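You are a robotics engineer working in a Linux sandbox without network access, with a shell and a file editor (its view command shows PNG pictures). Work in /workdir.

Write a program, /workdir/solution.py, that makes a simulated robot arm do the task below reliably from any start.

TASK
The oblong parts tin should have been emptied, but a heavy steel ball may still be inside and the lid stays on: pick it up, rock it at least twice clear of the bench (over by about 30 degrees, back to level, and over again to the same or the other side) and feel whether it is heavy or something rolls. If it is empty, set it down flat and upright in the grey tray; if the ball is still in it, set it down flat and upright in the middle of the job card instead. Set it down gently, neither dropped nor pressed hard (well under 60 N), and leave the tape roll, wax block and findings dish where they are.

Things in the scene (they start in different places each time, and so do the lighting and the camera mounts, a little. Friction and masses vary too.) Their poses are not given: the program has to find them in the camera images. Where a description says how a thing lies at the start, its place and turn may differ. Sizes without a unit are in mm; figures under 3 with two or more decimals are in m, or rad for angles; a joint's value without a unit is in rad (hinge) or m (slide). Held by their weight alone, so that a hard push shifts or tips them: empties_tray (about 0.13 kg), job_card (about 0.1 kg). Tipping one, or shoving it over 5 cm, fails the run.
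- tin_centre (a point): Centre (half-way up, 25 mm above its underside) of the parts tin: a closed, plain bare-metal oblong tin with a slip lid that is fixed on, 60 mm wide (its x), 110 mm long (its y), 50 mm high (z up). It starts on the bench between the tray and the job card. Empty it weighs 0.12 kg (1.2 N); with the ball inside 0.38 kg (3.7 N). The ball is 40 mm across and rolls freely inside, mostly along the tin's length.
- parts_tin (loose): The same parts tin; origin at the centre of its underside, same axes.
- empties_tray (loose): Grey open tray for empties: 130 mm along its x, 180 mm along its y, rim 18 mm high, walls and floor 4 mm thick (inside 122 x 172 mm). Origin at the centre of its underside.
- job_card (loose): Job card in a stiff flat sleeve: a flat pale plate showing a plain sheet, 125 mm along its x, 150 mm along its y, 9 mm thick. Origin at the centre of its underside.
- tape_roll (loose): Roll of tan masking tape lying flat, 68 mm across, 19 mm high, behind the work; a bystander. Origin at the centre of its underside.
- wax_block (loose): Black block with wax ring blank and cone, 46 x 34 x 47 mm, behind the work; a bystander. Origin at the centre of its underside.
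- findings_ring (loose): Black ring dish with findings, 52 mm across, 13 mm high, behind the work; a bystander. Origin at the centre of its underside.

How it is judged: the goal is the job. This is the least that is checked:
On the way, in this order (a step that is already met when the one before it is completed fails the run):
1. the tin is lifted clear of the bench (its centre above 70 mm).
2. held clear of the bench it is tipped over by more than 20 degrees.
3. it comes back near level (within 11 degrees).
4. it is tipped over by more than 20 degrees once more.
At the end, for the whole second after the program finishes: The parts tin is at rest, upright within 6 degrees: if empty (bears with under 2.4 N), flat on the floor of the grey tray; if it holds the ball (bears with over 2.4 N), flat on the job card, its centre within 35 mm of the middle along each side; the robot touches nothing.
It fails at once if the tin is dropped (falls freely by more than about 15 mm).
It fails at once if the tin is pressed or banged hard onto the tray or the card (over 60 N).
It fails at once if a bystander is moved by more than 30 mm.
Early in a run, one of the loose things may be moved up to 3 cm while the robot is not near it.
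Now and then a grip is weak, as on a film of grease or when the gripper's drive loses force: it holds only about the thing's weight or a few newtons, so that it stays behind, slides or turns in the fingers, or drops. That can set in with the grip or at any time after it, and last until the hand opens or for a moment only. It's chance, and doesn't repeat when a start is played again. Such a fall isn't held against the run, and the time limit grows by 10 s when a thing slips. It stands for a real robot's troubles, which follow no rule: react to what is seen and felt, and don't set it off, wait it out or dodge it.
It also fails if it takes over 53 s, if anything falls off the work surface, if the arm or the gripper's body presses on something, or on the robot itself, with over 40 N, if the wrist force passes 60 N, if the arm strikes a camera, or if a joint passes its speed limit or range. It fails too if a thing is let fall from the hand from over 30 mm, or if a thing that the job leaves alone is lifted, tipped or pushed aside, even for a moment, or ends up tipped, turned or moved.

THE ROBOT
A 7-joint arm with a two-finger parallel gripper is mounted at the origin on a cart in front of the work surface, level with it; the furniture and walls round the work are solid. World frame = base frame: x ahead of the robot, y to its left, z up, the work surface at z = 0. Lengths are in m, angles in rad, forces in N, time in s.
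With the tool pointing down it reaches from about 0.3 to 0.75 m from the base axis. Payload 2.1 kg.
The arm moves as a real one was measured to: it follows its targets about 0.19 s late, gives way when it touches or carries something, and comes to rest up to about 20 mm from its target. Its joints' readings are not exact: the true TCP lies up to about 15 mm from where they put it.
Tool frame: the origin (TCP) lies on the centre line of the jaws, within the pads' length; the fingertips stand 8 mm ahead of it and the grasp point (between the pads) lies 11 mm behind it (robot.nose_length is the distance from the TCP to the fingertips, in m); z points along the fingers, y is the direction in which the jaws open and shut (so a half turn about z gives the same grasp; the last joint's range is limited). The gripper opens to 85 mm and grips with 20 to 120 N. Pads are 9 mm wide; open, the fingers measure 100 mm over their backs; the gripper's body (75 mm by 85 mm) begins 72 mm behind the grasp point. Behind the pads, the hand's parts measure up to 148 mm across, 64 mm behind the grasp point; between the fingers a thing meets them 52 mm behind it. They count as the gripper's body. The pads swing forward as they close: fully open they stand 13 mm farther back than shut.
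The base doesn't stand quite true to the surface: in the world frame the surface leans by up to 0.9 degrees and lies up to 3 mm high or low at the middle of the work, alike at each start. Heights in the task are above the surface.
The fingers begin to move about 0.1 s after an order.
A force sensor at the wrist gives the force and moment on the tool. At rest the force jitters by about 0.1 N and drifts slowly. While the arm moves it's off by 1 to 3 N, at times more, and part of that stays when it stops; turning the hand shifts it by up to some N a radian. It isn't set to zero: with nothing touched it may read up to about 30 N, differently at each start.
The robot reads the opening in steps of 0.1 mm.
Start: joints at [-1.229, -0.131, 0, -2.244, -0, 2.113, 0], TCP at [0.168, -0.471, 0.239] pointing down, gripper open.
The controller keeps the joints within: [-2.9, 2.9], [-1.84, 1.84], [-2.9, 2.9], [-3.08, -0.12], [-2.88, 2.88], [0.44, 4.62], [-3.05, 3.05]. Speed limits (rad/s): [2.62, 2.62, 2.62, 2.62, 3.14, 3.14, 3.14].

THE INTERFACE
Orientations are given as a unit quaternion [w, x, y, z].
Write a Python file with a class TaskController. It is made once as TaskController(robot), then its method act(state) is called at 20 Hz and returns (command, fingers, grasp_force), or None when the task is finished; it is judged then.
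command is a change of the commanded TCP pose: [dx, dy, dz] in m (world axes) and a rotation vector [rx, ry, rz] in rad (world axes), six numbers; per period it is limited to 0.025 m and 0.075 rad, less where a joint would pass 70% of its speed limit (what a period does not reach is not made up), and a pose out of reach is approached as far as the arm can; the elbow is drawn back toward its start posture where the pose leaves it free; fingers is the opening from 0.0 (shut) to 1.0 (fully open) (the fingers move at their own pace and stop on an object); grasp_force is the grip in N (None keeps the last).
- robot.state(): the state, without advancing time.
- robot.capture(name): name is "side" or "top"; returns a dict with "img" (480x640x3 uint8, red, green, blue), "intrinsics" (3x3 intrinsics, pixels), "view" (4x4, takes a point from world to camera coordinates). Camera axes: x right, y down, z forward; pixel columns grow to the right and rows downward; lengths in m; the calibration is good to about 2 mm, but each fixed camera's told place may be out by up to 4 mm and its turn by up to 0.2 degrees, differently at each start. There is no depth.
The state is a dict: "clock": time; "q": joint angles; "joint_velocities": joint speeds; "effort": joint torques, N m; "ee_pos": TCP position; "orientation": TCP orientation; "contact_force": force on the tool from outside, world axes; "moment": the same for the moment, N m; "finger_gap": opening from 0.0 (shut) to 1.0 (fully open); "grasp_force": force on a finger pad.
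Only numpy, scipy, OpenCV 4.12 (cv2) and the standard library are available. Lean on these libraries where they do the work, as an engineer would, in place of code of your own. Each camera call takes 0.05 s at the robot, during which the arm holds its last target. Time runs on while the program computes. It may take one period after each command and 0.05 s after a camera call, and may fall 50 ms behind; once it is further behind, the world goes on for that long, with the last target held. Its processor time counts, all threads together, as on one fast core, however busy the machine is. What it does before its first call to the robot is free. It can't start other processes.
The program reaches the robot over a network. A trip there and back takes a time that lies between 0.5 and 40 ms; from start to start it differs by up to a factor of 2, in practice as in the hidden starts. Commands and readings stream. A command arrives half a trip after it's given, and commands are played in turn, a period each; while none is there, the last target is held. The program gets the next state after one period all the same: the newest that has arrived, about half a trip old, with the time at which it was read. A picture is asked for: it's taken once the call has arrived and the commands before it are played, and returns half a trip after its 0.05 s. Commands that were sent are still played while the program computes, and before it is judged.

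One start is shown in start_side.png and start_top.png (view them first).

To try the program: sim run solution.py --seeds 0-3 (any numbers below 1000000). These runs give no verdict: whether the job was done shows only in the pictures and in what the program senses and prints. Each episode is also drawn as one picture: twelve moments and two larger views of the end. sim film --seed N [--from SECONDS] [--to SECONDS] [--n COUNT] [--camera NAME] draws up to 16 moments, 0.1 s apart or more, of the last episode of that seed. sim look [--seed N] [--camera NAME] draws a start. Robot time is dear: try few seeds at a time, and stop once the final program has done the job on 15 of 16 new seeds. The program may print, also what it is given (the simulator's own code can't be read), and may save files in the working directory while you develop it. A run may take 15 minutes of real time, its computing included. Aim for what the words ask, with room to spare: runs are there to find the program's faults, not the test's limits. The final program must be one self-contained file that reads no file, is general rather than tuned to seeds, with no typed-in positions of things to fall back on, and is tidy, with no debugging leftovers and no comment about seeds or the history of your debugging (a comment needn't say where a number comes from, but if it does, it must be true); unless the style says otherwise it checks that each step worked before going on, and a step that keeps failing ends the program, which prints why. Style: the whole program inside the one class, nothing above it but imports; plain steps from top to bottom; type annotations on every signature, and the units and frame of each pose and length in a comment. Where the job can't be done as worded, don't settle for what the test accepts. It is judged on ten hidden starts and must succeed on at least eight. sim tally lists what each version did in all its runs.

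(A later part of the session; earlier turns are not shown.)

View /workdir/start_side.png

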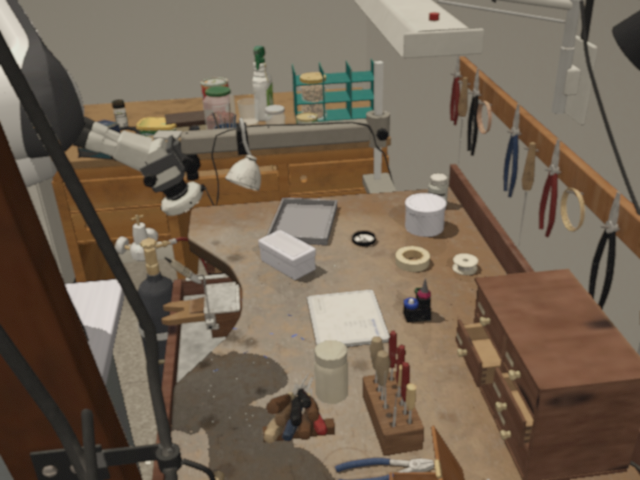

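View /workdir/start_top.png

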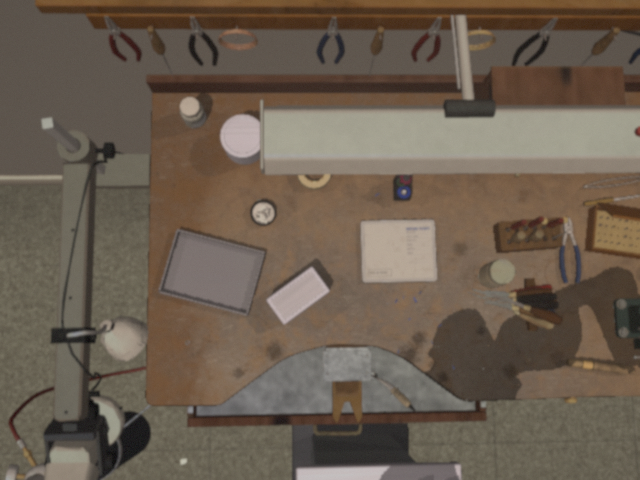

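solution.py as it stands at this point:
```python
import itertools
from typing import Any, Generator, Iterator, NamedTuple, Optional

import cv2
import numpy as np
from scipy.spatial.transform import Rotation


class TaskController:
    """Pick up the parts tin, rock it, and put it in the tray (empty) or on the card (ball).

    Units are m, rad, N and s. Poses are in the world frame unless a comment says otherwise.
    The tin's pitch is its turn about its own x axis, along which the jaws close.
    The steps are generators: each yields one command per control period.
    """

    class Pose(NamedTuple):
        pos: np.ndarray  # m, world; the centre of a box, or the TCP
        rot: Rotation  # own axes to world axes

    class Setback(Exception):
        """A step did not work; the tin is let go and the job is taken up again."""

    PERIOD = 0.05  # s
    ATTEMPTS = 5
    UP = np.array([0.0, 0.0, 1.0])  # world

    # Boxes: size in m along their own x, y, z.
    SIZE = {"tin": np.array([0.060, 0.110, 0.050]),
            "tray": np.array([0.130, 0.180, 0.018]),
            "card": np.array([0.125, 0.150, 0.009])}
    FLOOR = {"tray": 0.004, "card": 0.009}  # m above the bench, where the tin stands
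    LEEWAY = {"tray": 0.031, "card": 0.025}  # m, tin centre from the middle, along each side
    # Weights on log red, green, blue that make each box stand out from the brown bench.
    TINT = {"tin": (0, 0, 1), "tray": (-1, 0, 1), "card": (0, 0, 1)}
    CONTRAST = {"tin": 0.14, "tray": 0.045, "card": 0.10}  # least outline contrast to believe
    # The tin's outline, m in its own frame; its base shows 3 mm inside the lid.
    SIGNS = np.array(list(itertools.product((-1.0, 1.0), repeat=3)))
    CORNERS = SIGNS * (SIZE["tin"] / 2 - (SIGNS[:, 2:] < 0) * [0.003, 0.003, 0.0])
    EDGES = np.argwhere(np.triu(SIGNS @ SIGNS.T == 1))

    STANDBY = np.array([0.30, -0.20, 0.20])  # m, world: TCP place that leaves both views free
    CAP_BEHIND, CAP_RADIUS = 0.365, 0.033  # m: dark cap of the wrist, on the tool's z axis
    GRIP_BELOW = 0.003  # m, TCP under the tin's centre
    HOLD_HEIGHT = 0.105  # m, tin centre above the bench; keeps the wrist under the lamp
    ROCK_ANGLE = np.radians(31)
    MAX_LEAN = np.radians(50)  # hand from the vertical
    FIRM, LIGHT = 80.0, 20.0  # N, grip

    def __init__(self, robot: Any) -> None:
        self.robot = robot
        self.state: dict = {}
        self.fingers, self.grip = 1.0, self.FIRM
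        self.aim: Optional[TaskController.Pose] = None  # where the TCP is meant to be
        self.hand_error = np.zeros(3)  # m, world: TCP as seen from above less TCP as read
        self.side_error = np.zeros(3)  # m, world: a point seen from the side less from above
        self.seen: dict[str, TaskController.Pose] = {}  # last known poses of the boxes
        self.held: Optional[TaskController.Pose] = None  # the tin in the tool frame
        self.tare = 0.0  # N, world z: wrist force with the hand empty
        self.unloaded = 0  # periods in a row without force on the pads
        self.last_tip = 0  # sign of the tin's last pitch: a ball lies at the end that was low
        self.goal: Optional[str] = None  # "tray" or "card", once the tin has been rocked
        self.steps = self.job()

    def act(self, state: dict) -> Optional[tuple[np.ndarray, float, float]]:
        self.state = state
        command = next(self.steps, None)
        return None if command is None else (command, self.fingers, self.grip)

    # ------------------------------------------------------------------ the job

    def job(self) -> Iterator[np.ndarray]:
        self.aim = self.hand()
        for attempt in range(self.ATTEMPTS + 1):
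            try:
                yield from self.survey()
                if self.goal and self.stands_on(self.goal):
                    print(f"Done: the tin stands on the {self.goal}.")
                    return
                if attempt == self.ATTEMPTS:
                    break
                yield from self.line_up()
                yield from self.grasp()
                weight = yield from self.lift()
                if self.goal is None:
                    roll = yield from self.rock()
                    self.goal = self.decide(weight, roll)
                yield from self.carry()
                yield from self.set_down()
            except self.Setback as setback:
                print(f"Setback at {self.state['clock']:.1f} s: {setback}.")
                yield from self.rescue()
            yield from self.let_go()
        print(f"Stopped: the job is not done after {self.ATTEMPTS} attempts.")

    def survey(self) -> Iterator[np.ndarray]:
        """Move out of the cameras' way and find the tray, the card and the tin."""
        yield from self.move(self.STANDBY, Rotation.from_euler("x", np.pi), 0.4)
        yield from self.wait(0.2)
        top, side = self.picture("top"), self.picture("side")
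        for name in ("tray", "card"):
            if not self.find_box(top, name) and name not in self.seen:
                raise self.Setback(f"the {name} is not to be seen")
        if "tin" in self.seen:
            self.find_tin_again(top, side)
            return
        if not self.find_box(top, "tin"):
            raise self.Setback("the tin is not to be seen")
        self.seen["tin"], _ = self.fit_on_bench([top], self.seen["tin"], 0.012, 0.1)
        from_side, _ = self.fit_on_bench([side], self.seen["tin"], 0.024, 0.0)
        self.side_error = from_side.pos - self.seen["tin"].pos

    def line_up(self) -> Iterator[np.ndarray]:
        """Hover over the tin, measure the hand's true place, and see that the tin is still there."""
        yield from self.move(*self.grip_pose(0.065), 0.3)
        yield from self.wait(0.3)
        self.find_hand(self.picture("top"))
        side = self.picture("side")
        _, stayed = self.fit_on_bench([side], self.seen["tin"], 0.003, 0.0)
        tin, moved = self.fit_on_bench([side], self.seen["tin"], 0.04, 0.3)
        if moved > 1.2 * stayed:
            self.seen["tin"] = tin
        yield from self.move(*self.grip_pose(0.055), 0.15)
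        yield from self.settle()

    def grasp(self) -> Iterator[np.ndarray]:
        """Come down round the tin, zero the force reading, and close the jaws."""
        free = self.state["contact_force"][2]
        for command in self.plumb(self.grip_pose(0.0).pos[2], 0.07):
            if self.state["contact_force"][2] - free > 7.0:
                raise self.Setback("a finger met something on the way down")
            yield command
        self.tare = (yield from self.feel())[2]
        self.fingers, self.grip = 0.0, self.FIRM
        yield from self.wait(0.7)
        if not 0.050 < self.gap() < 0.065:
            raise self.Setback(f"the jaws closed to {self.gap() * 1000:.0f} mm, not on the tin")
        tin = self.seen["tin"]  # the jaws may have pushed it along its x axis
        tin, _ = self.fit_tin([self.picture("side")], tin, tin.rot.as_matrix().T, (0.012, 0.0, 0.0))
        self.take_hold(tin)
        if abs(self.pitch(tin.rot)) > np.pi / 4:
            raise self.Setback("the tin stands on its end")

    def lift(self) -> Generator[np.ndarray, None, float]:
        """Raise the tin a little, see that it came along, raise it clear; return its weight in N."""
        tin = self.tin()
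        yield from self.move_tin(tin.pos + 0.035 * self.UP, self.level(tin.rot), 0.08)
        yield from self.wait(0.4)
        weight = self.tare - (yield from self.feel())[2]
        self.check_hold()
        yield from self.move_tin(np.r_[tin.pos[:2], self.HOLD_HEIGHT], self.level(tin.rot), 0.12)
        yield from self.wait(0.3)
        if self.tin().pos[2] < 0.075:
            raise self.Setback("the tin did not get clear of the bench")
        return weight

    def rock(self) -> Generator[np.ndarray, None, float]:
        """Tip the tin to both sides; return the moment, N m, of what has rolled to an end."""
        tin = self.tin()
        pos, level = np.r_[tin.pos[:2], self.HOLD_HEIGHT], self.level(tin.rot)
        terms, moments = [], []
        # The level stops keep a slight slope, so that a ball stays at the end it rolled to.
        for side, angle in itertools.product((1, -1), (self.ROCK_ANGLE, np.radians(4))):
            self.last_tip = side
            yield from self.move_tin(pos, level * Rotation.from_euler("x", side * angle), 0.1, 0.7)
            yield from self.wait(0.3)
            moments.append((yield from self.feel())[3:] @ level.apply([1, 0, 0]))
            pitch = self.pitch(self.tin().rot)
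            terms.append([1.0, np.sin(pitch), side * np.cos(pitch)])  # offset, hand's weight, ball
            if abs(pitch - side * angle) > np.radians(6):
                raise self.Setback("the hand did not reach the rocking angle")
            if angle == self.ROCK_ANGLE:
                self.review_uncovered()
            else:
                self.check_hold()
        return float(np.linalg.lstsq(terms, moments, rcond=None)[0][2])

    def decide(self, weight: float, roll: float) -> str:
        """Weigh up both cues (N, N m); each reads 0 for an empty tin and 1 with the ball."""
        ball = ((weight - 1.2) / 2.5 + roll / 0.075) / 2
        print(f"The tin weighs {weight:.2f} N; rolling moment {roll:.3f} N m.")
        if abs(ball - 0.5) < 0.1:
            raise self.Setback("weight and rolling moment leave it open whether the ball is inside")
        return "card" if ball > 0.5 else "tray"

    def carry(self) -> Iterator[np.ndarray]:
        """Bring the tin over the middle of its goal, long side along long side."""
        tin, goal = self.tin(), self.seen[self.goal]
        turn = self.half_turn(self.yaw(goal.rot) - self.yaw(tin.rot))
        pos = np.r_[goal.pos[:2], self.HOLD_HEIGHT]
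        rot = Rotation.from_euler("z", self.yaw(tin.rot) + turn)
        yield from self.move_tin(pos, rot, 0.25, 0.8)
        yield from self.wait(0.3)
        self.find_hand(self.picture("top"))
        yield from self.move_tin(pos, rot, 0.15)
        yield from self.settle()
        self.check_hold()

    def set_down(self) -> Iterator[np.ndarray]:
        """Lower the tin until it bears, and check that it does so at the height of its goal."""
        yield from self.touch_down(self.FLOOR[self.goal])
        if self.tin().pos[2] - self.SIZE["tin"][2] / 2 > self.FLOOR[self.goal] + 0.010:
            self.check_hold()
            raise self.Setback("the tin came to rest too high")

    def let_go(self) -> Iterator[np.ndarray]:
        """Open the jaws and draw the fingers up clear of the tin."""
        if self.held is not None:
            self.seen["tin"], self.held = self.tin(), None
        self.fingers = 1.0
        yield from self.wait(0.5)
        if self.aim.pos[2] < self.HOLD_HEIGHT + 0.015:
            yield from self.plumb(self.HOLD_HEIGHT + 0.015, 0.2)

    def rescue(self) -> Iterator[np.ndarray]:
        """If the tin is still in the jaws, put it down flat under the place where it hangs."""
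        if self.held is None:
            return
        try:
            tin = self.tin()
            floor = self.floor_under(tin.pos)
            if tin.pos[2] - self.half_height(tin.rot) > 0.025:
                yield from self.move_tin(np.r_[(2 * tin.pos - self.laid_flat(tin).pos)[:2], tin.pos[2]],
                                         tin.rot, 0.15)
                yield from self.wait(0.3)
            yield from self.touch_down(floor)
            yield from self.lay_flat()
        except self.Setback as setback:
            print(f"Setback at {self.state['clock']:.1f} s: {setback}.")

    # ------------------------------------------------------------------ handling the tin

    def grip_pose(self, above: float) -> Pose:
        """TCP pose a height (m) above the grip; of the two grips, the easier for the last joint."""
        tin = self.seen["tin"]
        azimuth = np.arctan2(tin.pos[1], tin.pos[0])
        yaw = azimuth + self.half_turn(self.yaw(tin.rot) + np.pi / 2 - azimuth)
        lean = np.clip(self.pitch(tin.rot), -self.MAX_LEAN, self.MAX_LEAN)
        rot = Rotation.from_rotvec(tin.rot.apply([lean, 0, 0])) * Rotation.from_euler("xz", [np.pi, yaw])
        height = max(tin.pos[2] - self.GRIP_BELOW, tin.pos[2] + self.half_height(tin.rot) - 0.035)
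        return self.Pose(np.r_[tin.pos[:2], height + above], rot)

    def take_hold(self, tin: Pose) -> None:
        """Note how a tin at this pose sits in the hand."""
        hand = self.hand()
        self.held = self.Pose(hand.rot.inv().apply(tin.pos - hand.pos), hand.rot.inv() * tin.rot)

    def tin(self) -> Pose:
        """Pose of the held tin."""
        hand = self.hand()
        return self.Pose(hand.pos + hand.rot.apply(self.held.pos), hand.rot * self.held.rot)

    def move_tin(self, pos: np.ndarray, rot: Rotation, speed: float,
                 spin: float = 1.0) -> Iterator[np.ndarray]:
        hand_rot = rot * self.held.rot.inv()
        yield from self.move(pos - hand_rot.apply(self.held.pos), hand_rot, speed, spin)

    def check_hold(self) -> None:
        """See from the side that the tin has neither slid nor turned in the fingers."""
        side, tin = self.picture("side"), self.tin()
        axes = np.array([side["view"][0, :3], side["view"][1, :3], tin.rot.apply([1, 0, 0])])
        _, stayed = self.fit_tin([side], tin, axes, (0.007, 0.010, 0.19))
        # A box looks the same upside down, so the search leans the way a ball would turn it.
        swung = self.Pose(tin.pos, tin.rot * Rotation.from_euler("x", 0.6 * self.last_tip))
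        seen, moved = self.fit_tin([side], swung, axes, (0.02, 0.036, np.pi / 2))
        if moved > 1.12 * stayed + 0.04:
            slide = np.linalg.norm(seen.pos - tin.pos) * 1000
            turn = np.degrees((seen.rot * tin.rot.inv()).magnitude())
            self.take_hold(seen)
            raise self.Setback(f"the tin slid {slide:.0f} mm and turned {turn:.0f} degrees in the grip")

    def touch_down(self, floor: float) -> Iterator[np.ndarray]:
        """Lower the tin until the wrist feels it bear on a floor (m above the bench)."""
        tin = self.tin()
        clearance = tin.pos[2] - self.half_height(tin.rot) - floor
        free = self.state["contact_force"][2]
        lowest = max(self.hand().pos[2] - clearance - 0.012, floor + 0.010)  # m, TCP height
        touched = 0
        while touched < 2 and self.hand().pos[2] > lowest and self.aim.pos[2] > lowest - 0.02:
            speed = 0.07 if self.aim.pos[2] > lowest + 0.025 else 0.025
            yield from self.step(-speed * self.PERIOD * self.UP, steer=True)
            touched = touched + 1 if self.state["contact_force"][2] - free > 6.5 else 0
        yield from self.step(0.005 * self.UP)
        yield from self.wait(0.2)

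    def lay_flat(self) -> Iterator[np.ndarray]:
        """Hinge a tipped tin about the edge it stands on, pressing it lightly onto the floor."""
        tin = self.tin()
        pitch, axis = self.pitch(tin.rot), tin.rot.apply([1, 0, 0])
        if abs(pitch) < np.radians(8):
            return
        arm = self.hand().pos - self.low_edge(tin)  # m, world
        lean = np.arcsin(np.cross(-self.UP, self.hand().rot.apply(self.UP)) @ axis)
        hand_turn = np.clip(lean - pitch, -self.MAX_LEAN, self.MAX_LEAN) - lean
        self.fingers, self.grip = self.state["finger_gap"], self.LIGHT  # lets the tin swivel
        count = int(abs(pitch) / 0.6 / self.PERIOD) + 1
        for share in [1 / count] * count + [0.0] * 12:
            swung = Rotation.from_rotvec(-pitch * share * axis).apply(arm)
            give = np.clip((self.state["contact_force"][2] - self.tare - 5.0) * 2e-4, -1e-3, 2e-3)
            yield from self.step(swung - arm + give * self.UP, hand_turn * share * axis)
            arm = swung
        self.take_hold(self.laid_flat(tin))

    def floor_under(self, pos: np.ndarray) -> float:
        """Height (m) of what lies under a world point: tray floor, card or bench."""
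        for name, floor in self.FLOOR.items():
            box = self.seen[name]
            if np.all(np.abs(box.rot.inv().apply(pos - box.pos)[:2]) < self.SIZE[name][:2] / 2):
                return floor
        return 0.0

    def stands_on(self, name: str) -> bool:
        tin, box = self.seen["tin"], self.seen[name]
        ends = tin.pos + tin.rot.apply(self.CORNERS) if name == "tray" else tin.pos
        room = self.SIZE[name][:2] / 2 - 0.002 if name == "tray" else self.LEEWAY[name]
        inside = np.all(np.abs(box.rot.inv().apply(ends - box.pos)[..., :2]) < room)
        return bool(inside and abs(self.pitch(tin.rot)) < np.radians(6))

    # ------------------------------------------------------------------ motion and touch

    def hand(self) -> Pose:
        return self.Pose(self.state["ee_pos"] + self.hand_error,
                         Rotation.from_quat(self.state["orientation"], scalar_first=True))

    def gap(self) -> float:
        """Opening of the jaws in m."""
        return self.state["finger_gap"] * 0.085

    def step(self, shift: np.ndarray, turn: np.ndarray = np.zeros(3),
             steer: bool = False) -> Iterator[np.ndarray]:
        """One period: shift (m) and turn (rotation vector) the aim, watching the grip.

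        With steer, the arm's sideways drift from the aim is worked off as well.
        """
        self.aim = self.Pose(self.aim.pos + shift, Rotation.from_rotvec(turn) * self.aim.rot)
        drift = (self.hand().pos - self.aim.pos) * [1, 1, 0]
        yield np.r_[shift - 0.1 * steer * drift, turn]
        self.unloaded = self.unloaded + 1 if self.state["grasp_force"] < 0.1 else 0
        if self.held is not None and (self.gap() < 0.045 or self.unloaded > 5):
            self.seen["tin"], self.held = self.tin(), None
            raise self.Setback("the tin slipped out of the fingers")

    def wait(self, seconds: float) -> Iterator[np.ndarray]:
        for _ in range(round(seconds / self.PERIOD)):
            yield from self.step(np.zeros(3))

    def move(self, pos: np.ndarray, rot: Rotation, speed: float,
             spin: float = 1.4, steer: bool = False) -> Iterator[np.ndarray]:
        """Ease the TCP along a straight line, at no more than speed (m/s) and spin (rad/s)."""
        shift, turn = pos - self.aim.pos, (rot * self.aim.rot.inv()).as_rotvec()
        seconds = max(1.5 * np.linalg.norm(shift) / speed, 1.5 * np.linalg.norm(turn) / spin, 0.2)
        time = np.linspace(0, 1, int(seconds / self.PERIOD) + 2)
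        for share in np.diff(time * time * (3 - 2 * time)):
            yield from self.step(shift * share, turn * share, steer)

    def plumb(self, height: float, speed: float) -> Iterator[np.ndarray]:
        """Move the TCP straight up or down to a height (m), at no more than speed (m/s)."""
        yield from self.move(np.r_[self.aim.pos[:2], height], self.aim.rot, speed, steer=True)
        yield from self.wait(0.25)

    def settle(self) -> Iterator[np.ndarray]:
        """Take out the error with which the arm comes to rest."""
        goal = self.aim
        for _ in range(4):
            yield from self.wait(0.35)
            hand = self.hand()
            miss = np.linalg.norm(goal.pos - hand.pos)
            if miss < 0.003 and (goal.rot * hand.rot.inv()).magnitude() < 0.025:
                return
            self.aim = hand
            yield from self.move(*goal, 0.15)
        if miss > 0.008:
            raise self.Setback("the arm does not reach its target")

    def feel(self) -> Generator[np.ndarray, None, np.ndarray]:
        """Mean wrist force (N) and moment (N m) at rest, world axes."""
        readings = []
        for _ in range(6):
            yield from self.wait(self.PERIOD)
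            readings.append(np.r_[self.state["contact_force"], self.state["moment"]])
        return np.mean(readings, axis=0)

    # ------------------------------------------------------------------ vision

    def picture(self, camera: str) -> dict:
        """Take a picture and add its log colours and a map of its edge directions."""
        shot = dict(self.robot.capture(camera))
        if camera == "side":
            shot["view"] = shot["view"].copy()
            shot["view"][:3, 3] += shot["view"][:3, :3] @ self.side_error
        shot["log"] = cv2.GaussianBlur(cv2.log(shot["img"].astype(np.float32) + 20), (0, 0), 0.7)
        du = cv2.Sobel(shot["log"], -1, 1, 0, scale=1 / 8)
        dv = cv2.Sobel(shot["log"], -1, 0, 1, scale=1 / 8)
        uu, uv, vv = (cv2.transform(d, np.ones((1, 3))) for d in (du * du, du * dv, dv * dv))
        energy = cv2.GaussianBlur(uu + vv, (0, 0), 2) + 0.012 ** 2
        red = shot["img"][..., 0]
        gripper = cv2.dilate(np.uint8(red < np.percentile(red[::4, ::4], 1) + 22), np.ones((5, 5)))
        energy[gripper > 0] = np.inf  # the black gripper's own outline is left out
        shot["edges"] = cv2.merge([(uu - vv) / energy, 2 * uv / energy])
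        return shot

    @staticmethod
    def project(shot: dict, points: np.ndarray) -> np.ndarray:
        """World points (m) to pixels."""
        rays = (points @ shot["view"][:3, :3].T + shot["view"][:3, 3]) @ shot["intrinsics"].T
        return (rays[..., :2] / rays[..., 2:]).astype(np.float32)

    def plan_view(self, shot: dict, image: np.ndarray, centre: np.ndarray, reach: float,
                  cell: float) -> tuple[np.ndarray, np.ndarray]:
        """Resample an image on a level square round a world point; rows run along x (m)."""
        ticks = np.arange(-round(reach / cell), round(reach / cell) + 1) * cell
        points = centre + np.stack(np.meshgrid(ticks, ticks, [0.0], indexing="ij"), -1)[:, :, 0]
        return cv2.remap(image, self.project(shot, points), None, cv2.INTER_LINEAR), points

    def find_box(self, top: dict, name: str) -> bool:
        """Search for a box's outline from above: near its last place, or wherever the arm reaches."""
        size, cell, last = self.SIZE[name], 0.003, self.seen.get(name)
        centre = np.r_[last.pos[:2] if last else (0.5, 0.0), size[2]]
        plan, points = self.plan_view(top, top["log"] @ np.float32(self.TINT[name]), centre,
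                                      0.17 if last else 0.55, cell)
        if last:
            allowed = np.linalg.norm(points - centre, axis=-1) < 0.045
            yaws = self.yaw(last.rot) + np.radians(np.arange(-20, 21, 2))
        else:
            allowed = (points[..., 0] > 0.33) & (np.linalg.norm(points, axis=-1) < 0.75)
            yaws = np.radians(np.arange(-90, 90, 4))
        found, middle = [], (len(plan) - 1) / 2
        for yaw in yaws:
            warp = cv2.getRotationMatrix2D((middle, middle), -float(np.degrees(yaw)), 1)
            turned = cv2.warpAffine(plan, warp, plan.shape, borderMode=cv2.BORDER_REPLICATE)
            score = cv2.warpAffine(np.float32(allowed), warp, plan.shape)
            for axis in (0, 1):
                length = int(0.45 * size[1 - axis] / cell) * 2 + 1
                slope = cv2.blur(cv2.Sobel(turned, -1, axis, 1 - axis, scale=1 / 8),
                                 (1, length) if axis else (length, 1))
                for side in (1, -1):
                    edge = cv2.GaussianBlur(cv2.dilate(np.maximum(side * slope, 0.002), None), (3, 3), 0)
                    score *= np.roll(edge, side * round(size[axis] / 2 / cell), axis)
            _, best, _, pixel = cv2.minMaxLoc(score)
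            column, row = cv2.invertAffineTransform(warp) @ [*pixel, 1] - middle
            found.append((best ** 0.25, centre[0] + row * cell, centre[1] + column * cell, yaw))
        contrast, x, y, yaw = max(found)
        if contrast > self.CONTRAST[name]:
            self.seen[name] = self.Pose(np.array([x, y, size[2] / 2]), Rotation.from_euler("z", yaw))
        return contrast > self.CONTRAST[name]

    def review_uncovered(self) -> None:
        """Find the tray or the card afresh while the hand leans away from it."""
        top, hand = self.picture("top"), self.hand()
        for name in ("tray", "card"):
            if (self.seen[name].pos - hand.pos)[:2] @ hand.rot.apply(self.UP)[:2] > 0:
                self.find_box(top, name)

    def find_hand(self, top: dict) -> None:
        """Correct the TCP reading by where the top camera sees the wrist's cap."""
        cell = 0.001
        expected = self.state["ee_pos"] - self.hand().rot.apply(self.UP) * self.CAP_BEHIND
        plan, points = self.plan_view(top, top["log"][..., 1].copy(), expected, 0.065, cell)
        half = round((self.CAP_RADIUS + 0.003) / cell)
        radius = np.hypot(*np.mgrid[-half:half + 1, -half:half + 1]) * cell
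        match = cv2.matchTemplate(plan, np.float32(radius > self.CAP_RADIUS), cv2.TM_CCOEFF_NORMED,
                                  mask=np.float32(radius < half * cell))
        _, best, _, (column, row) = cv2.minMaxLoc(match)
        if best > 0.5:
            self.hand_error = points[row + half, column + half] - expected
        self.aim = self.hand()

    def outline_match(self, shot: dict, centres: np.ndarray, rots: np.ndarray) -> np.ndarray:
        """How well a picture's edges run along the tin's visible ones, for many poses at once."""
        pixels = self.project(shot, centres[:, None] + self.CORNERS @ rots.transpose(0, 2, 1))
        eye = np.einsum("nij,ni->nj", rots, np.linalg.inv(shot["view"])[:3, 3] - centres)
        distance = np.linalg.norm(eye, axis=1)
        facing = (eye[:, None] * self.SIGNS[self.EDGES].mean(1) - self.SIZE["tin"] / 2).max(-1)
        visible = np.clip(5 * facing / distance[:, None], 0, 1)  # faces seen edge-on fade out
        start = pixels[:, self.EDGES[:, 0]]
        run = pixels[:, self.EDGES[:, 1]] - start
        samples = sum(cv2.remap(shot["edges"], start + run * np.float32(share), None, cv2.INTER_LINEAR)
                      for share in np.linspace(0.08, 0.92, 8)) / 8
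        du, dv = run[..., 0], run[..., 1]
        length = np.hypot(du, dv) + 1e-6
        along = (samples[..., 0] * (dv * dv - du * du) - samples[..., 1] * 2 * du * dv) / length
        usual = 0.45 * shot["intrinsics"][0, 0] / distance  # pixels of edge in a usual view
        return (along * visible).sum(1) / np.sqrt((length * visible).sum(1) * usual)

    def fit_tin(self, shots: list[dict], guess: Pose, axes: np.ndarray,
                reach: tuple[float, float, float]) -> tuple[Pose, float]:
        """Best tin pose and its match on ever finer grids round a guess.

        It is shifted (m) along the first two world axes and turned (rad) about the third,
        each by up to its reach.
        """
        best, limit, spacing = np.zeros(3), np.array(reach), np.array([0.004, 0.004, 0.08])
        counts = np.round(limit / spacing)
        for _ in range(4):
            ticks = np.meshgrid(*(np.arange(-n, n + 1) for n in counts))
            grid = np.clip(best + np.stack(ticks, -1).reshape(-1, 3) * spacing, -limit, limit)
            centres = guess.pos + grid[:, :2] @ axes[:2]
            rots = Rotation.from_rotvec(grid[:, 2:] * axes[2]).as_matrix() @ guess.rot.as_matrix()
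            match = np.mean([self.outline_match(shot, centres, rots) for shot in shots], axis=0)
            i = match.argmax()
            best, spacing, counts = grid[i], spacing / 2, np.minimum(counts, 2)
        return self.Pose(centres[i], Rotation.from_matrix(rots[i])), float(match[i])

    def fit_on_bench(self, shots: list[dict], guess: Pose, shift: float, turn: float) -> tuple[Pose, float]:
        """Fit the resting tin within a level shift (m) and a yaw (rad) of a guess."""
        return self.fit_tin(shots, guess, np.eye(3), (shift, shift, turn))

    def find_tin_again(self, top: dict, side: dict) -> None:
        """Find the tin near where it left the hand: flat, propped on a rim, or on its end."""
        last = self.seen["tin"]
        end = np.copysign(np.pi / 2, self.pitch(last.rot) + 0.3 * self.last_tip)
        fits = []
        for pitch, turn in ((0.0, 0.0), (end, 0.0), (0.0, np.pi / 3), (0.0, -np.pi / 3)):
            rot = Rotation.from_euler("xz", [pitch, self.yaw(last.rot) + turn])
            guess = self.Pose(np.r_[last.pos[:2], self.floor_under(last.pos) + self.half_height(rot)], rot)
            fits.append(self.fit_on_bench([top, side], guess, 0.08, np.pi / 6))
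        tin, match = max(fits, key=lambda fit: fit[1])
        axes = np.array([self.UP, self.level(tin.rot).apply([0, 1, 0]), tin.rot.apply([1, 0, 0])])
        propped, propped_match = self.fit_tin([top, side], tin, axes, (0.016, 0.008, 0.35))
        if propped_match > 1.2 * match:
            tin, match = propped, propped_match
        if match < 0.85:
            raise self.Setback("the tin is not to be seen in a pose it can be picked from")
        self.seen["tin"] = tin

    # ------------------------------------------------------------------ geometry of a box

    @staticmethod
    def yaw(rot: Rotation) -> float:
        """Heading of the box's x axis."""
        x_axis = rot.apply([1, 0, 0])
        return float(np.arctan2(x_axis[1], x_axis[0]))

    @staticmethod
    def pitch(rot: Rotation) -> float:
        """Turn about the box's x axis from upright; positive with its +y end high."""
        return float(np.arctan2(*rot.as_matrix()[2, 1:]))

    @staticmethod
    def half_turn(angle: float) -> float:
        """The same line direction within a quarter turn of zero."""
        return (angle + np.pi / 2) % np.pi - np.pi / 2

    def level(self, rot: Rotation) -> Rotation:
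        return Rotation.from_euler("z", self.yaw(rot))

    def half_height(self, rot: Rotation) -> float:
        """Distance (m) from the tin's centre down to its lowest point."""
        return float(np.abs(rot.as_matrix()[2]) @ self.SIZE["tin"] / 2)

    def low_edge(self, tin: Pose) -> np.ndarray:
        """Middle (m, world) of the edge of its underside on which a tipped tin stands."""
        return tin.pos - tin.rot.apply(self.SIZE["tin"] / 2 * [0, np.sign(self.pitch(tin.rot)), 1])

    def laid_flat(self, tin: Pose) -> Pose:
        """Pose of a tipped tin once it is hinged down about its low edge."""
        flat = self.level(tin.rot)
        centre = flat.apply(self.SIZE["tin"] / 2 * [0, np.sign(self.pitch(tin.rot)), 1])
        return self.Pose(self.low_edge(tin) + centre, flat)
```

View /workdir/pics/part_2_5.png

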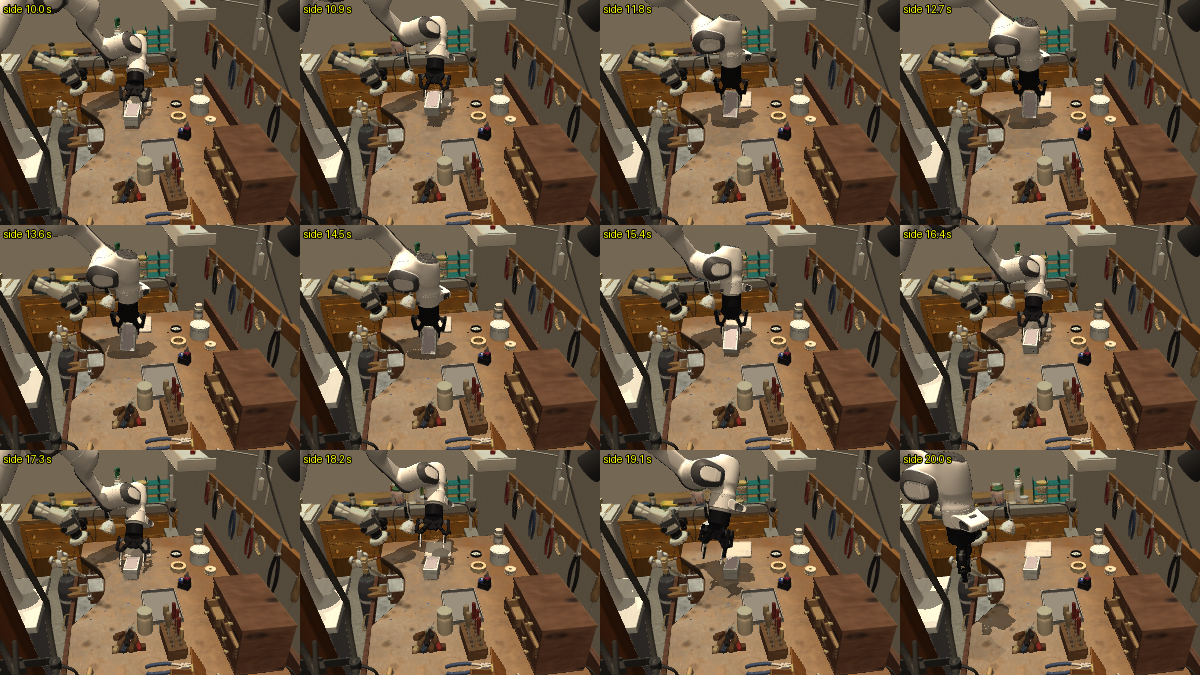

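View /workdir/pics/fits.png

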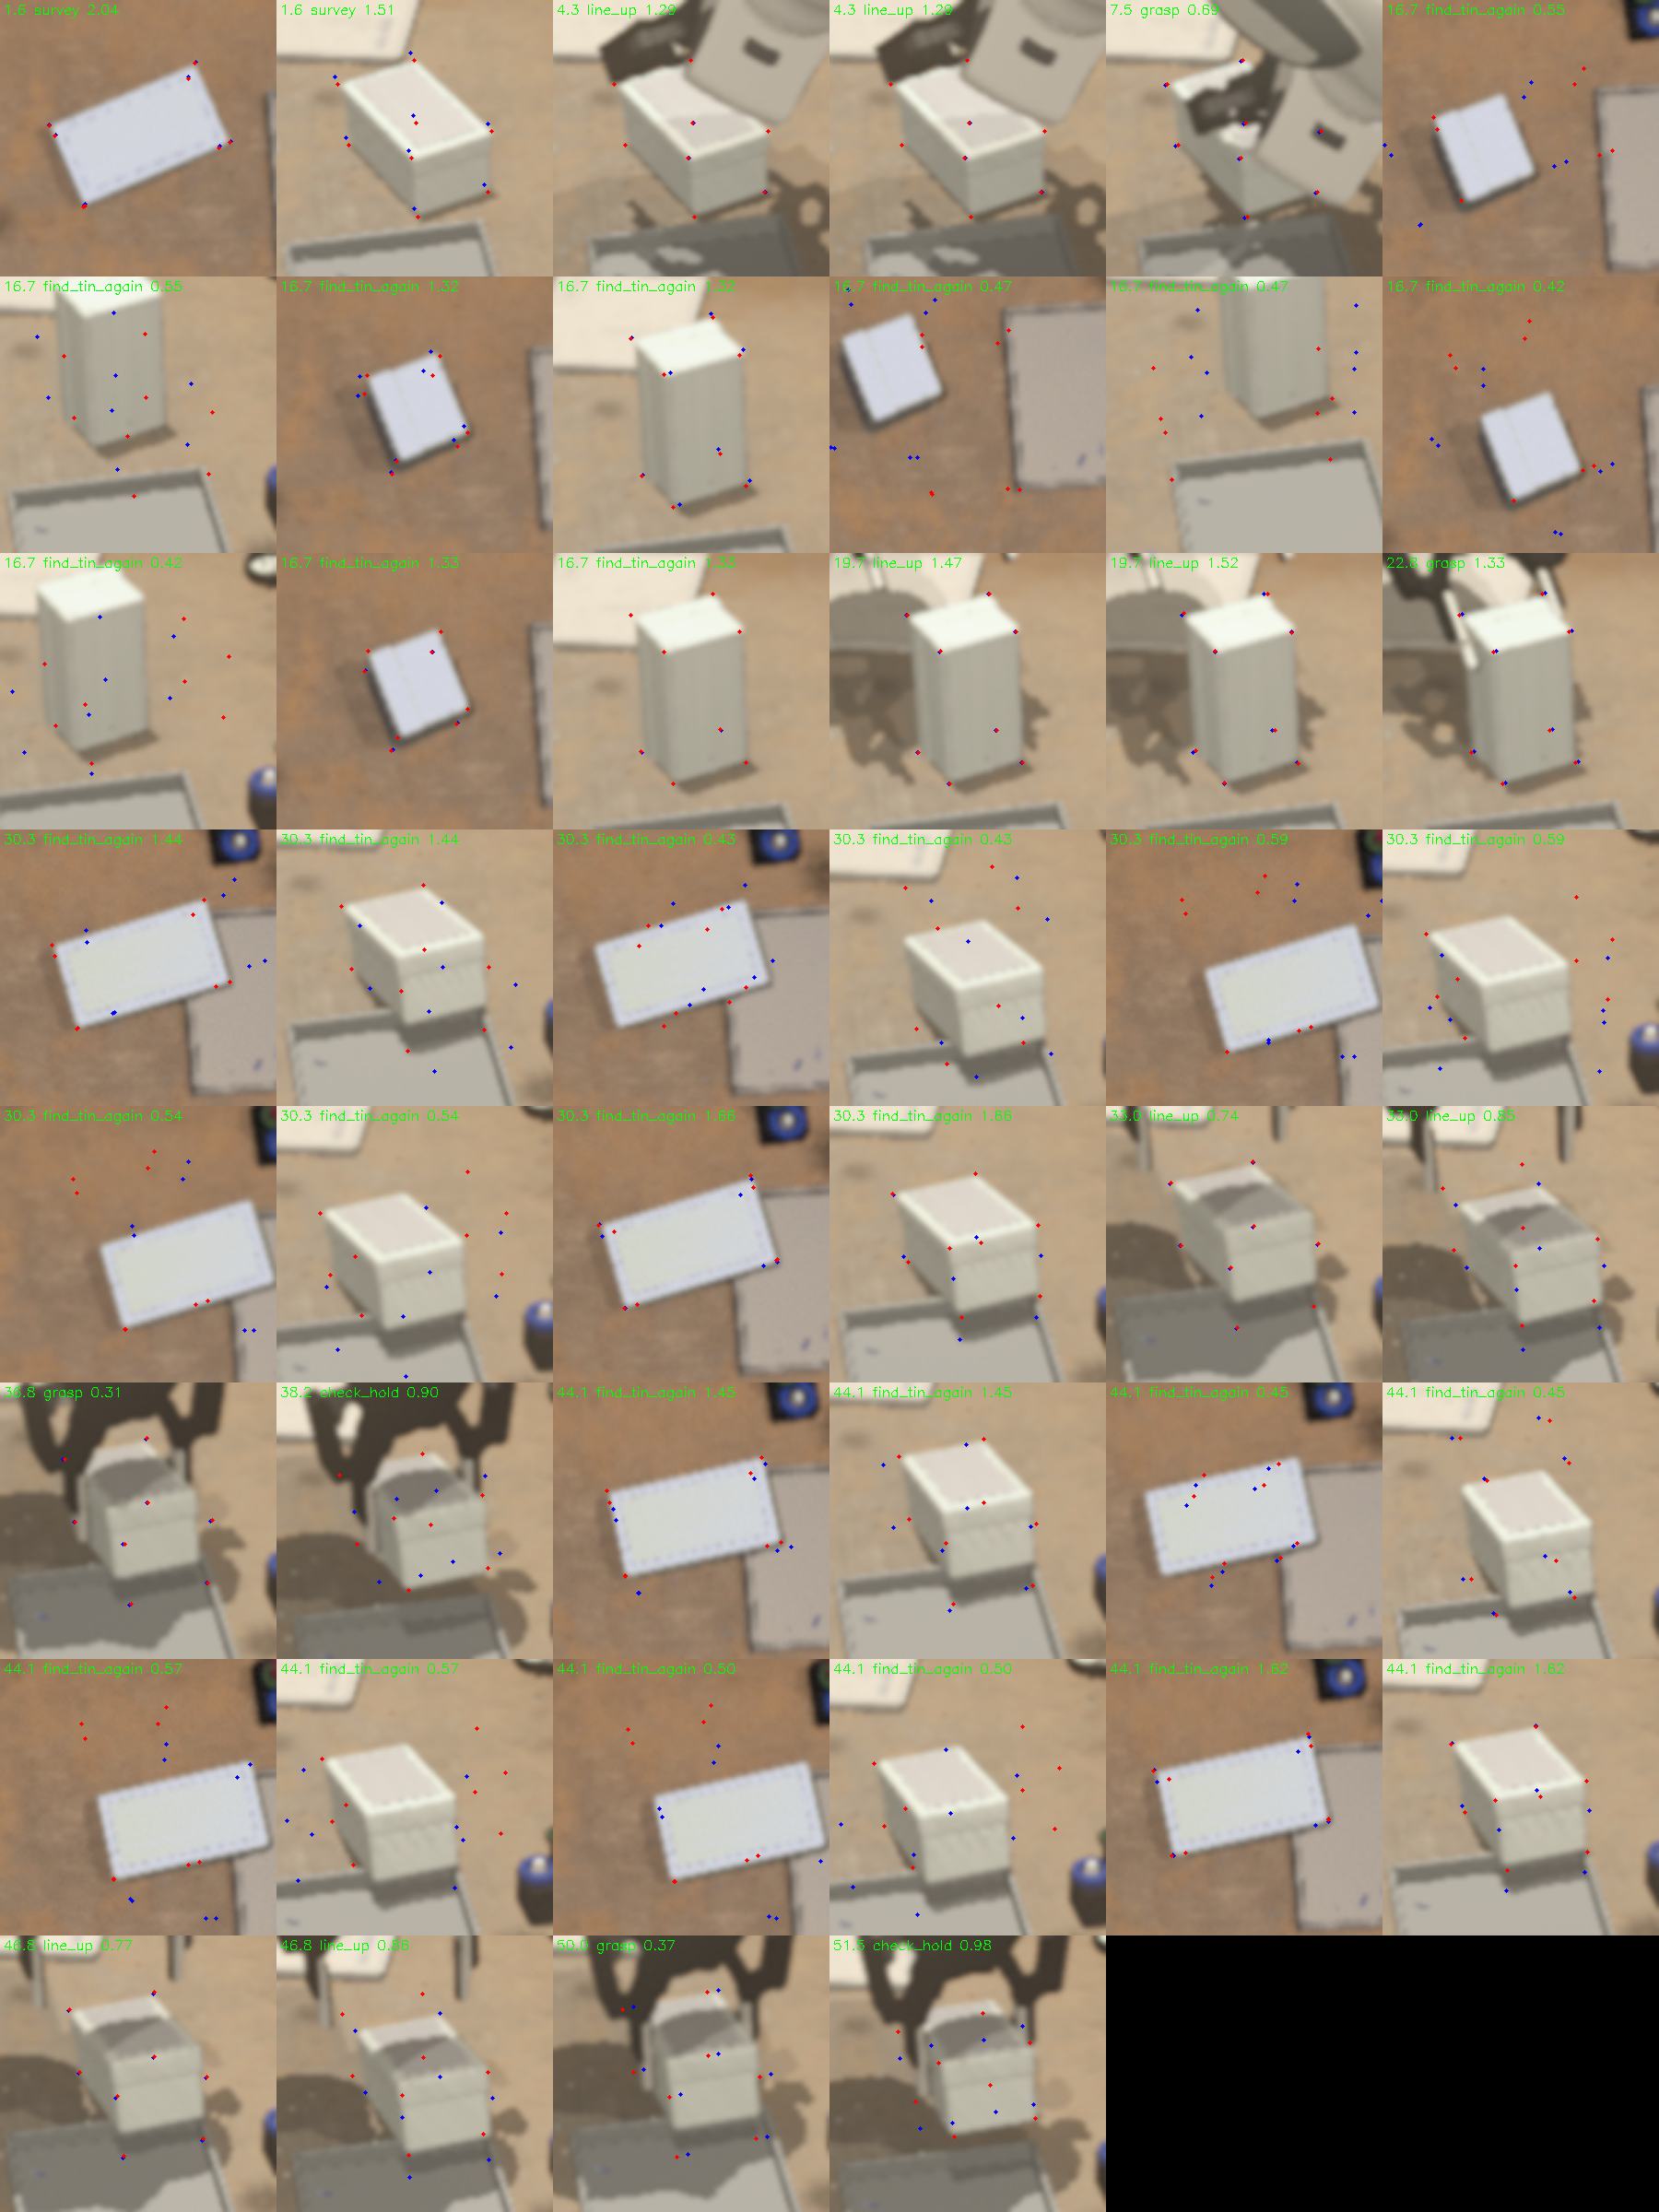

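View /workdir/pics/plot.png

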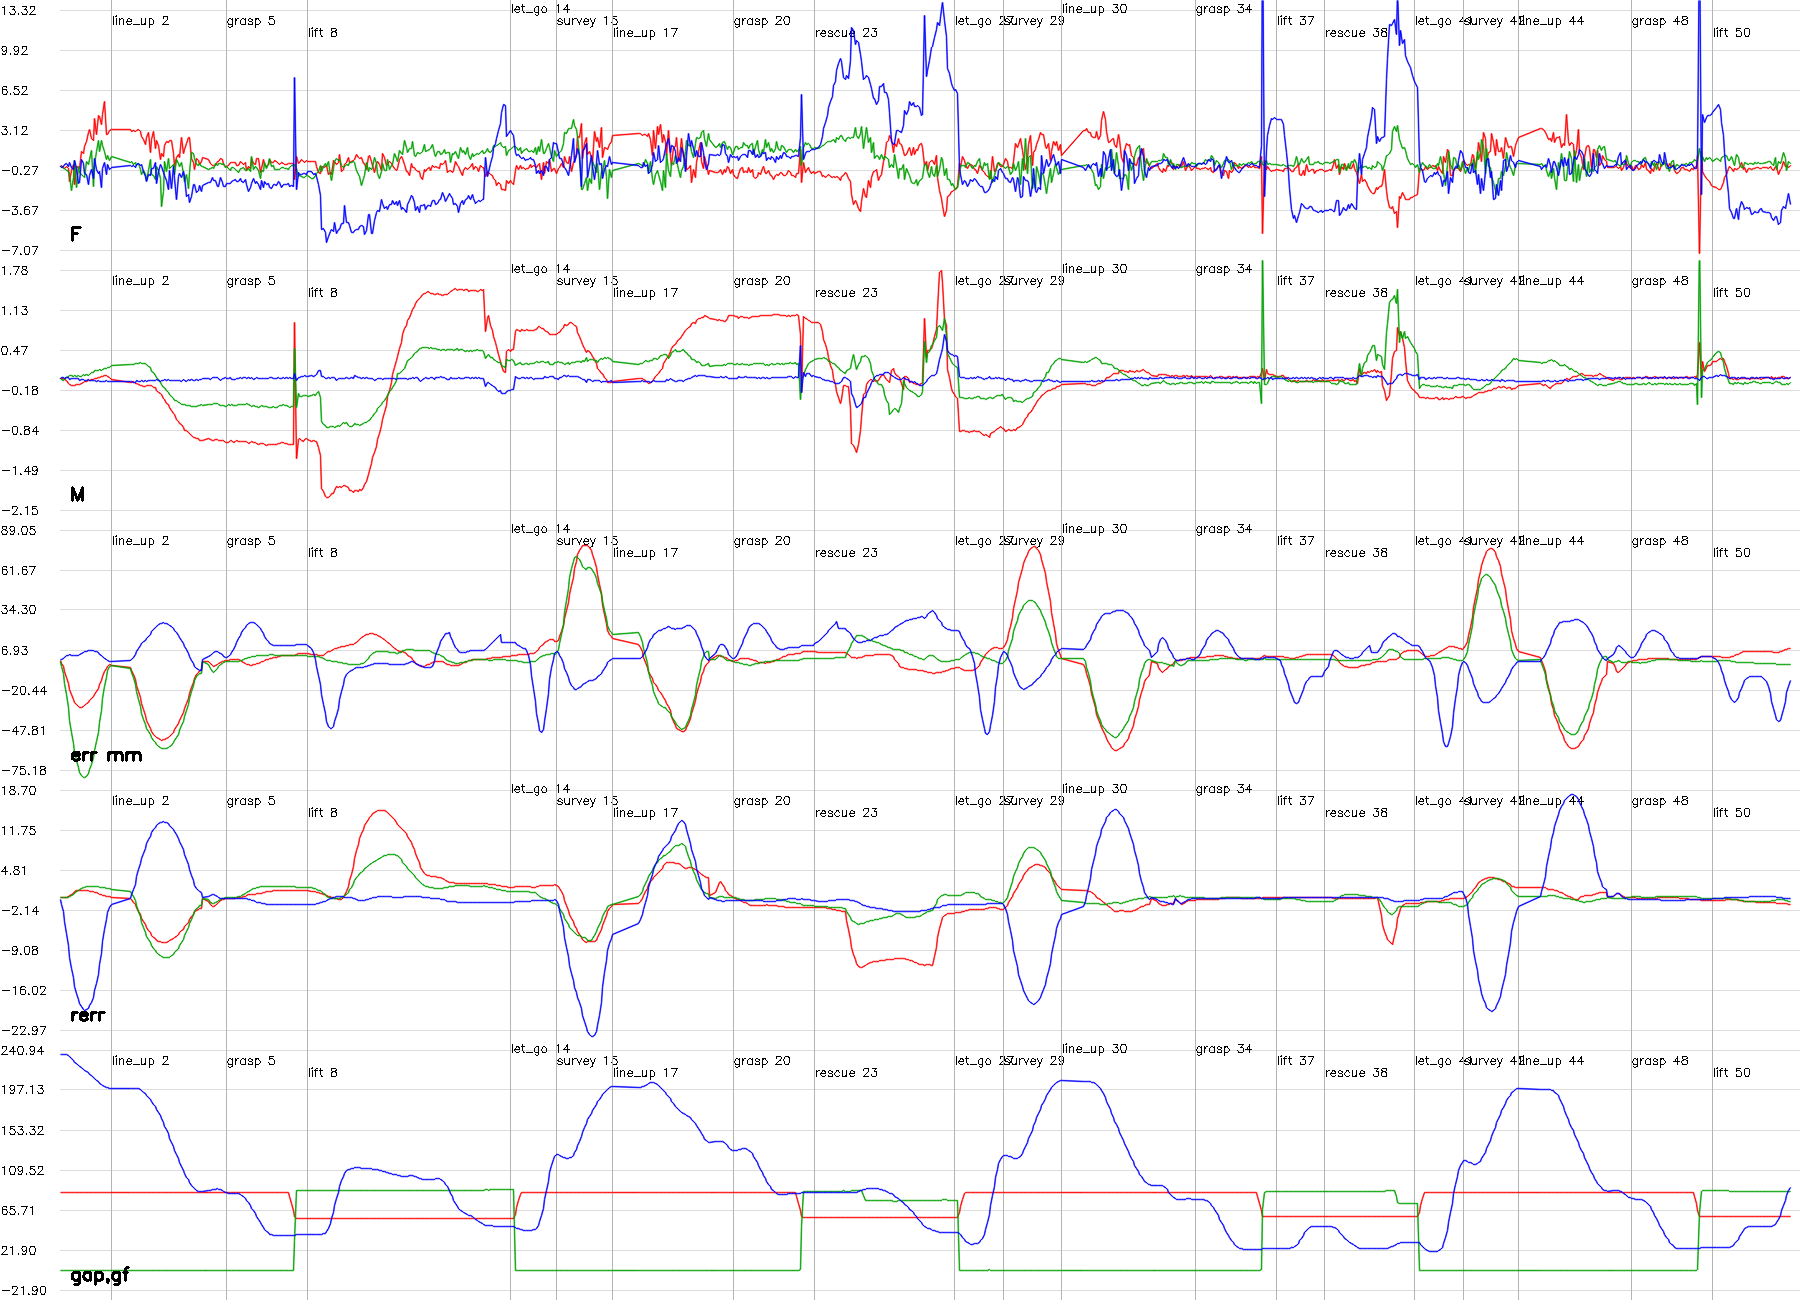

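```bash
cd /workdir; python - <<'E'
s=open('solution.py').read()
def rep(a,b):
    global s
    assert s.count(a)==1,a
    s=s.replace(a,b)
def body(start,end,new):
    global s
    i=s.index(start);j=s.index(end,i);s=s[:i]+new+s[j:]
body("    def job(","    def survey(",'''    def job(self) -> Iterator[np.ndarray]:
        self.aim = self.hand()
        for attempt in range(self.ATTEMPTS + 1):
            try:
                yield from self.survey()
                if self.goal and self.stands_on(self.goal):
                    print(f"Done: the tin is seen standing on the {self.goal}.")
                    return
                if attempt == self.ATTEMPTS:
                    break
                yield from self.line_up()
                yield from self.grasp()
                weight = yield from self.lift()
                if self.goal is None:
                    roll = yield from self.rock()
                    self.goal = self.decide(weight, roll)
                yield from self.carry()
                yield from self.set_down()
                yield from self.let_go()
                if self.state["clock"] > self.LAST_LOOK:
                    print(f"Done: the tin was felt to stand on the {self.goal}; no time for a last look.")
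                    return
                self.trouble = f"the tin did not stay in place on the {self.goal}"
            except self.Setback as setback:
                self.report(setback)
                yield from self.rescue()
                yield from self.let_go()
        print(f"Stopped after {self.ATTEMPTS} attempts: {self.trouble}.")

    def report(self, setback: Exception) -> None:
        self.trouble = str(setback)
        print(f"Setback at {self.state['clock']:.1f} s: {setback}.")

''')
rep("""    ATTEMPTS = 5
""","""    ATTEMPTS = 4
    LAST_LOOK = 47.0  # s: a look begun later would run past the time limit
""")
rep("""        self.steps = self.job()""","""        self.clear_spot = np.zeros(2)  # m, world x, y: where a slipping tin can be put down
        self.trouble = ""
        self.steps = self.job()""")
rep("""        self.side_error = from_side.pos - self.seen["tin"].pos
""","""        self.side_error = from_side.pos - self.seen["tin"].pos
        self.clear_spot = self.seen["tin"].pos[:2]
""")
rep("""        yield from self.move_tin(pos, rot, 0.25, 0.8)
""","""        yield from self.move_tin(pos, rot, 0.25, 0.8)
        self.clear_spot = pos[:2]
""")
rep("""            raise self.Setback("the tin stands on its end")""","""            yield from self.plumb(self.aim.pos[2] + 0.05, 0.15)
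            raise self.Setback("the tin stood on its end")""")
body("    def rescue(","    # ------------------------------------------------------------------ handling",'''    def rescue(self) -> Iterator[np.ndarray]:
        """If the tin is still in the jaws, put it down flat: on the clear spot if it hangs free."""
        if self.held is None:
            return
        try:
            tin = self.tin()
            if tin.pos[2] - self.half_height(tin.rot) > 0.025:
                shift = np.r_[self.clear_spot - self.laid_flat(tin).pos[:2], 0.0]
                yield from self.move_tin(tin.pos + shift, tin.rot, 0.15)
                yield from self.wait(0.3)
            yield from self.touch_down(self.floor_under(self.tin().pos))
            yield from self.lay_flat()
        except self.Setback as setback:
            self.report(setback)

''')
rep("""        self.fingers, self.grip = self.state["finger_gap"], self.LIGHT  # lets the tin swivel
""","""        # Jaws set just under the tin's width hold it loosely enough to swivel.
        self.fingers, self.grip = (self.SIZE["tin"][0] - 0.0013) / self.STROKE, self.LIGHT
""")
rep('''self.state["finger_gap"] * 0.085''','''self.state["finger_gap"] * self.STROKE''')
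rep("""    FIRM, LIGHT""","""    STROKE = 0.085  # m, jaws fully open
    FIRM, LIGHT""")
rep("""        if propped_match > 1.2 * match:
""","""        floors = {self.floor_under(corner) for corner in tin.pos + tin.rot.apply(self.CORNERS)}
        if len(floors) > 1 and propped_match > 1.05 * match:
""")
open('solution.py','w').write(s)
E
for i in $(seq 200 247); do sim look --seed $i --camera top >/dev/null; done; mkdir -p looks; mv pics/look_2??.png looks/ 2>/dev/null; ls looks | wc -l; ls pics | grep look | head
```

```text
0
look_1.png
look_10.png
look_11.png
look_12.png
look_13.png
look_14.png
look_15.png
look_16.png
look_17.png
look_18.png
```

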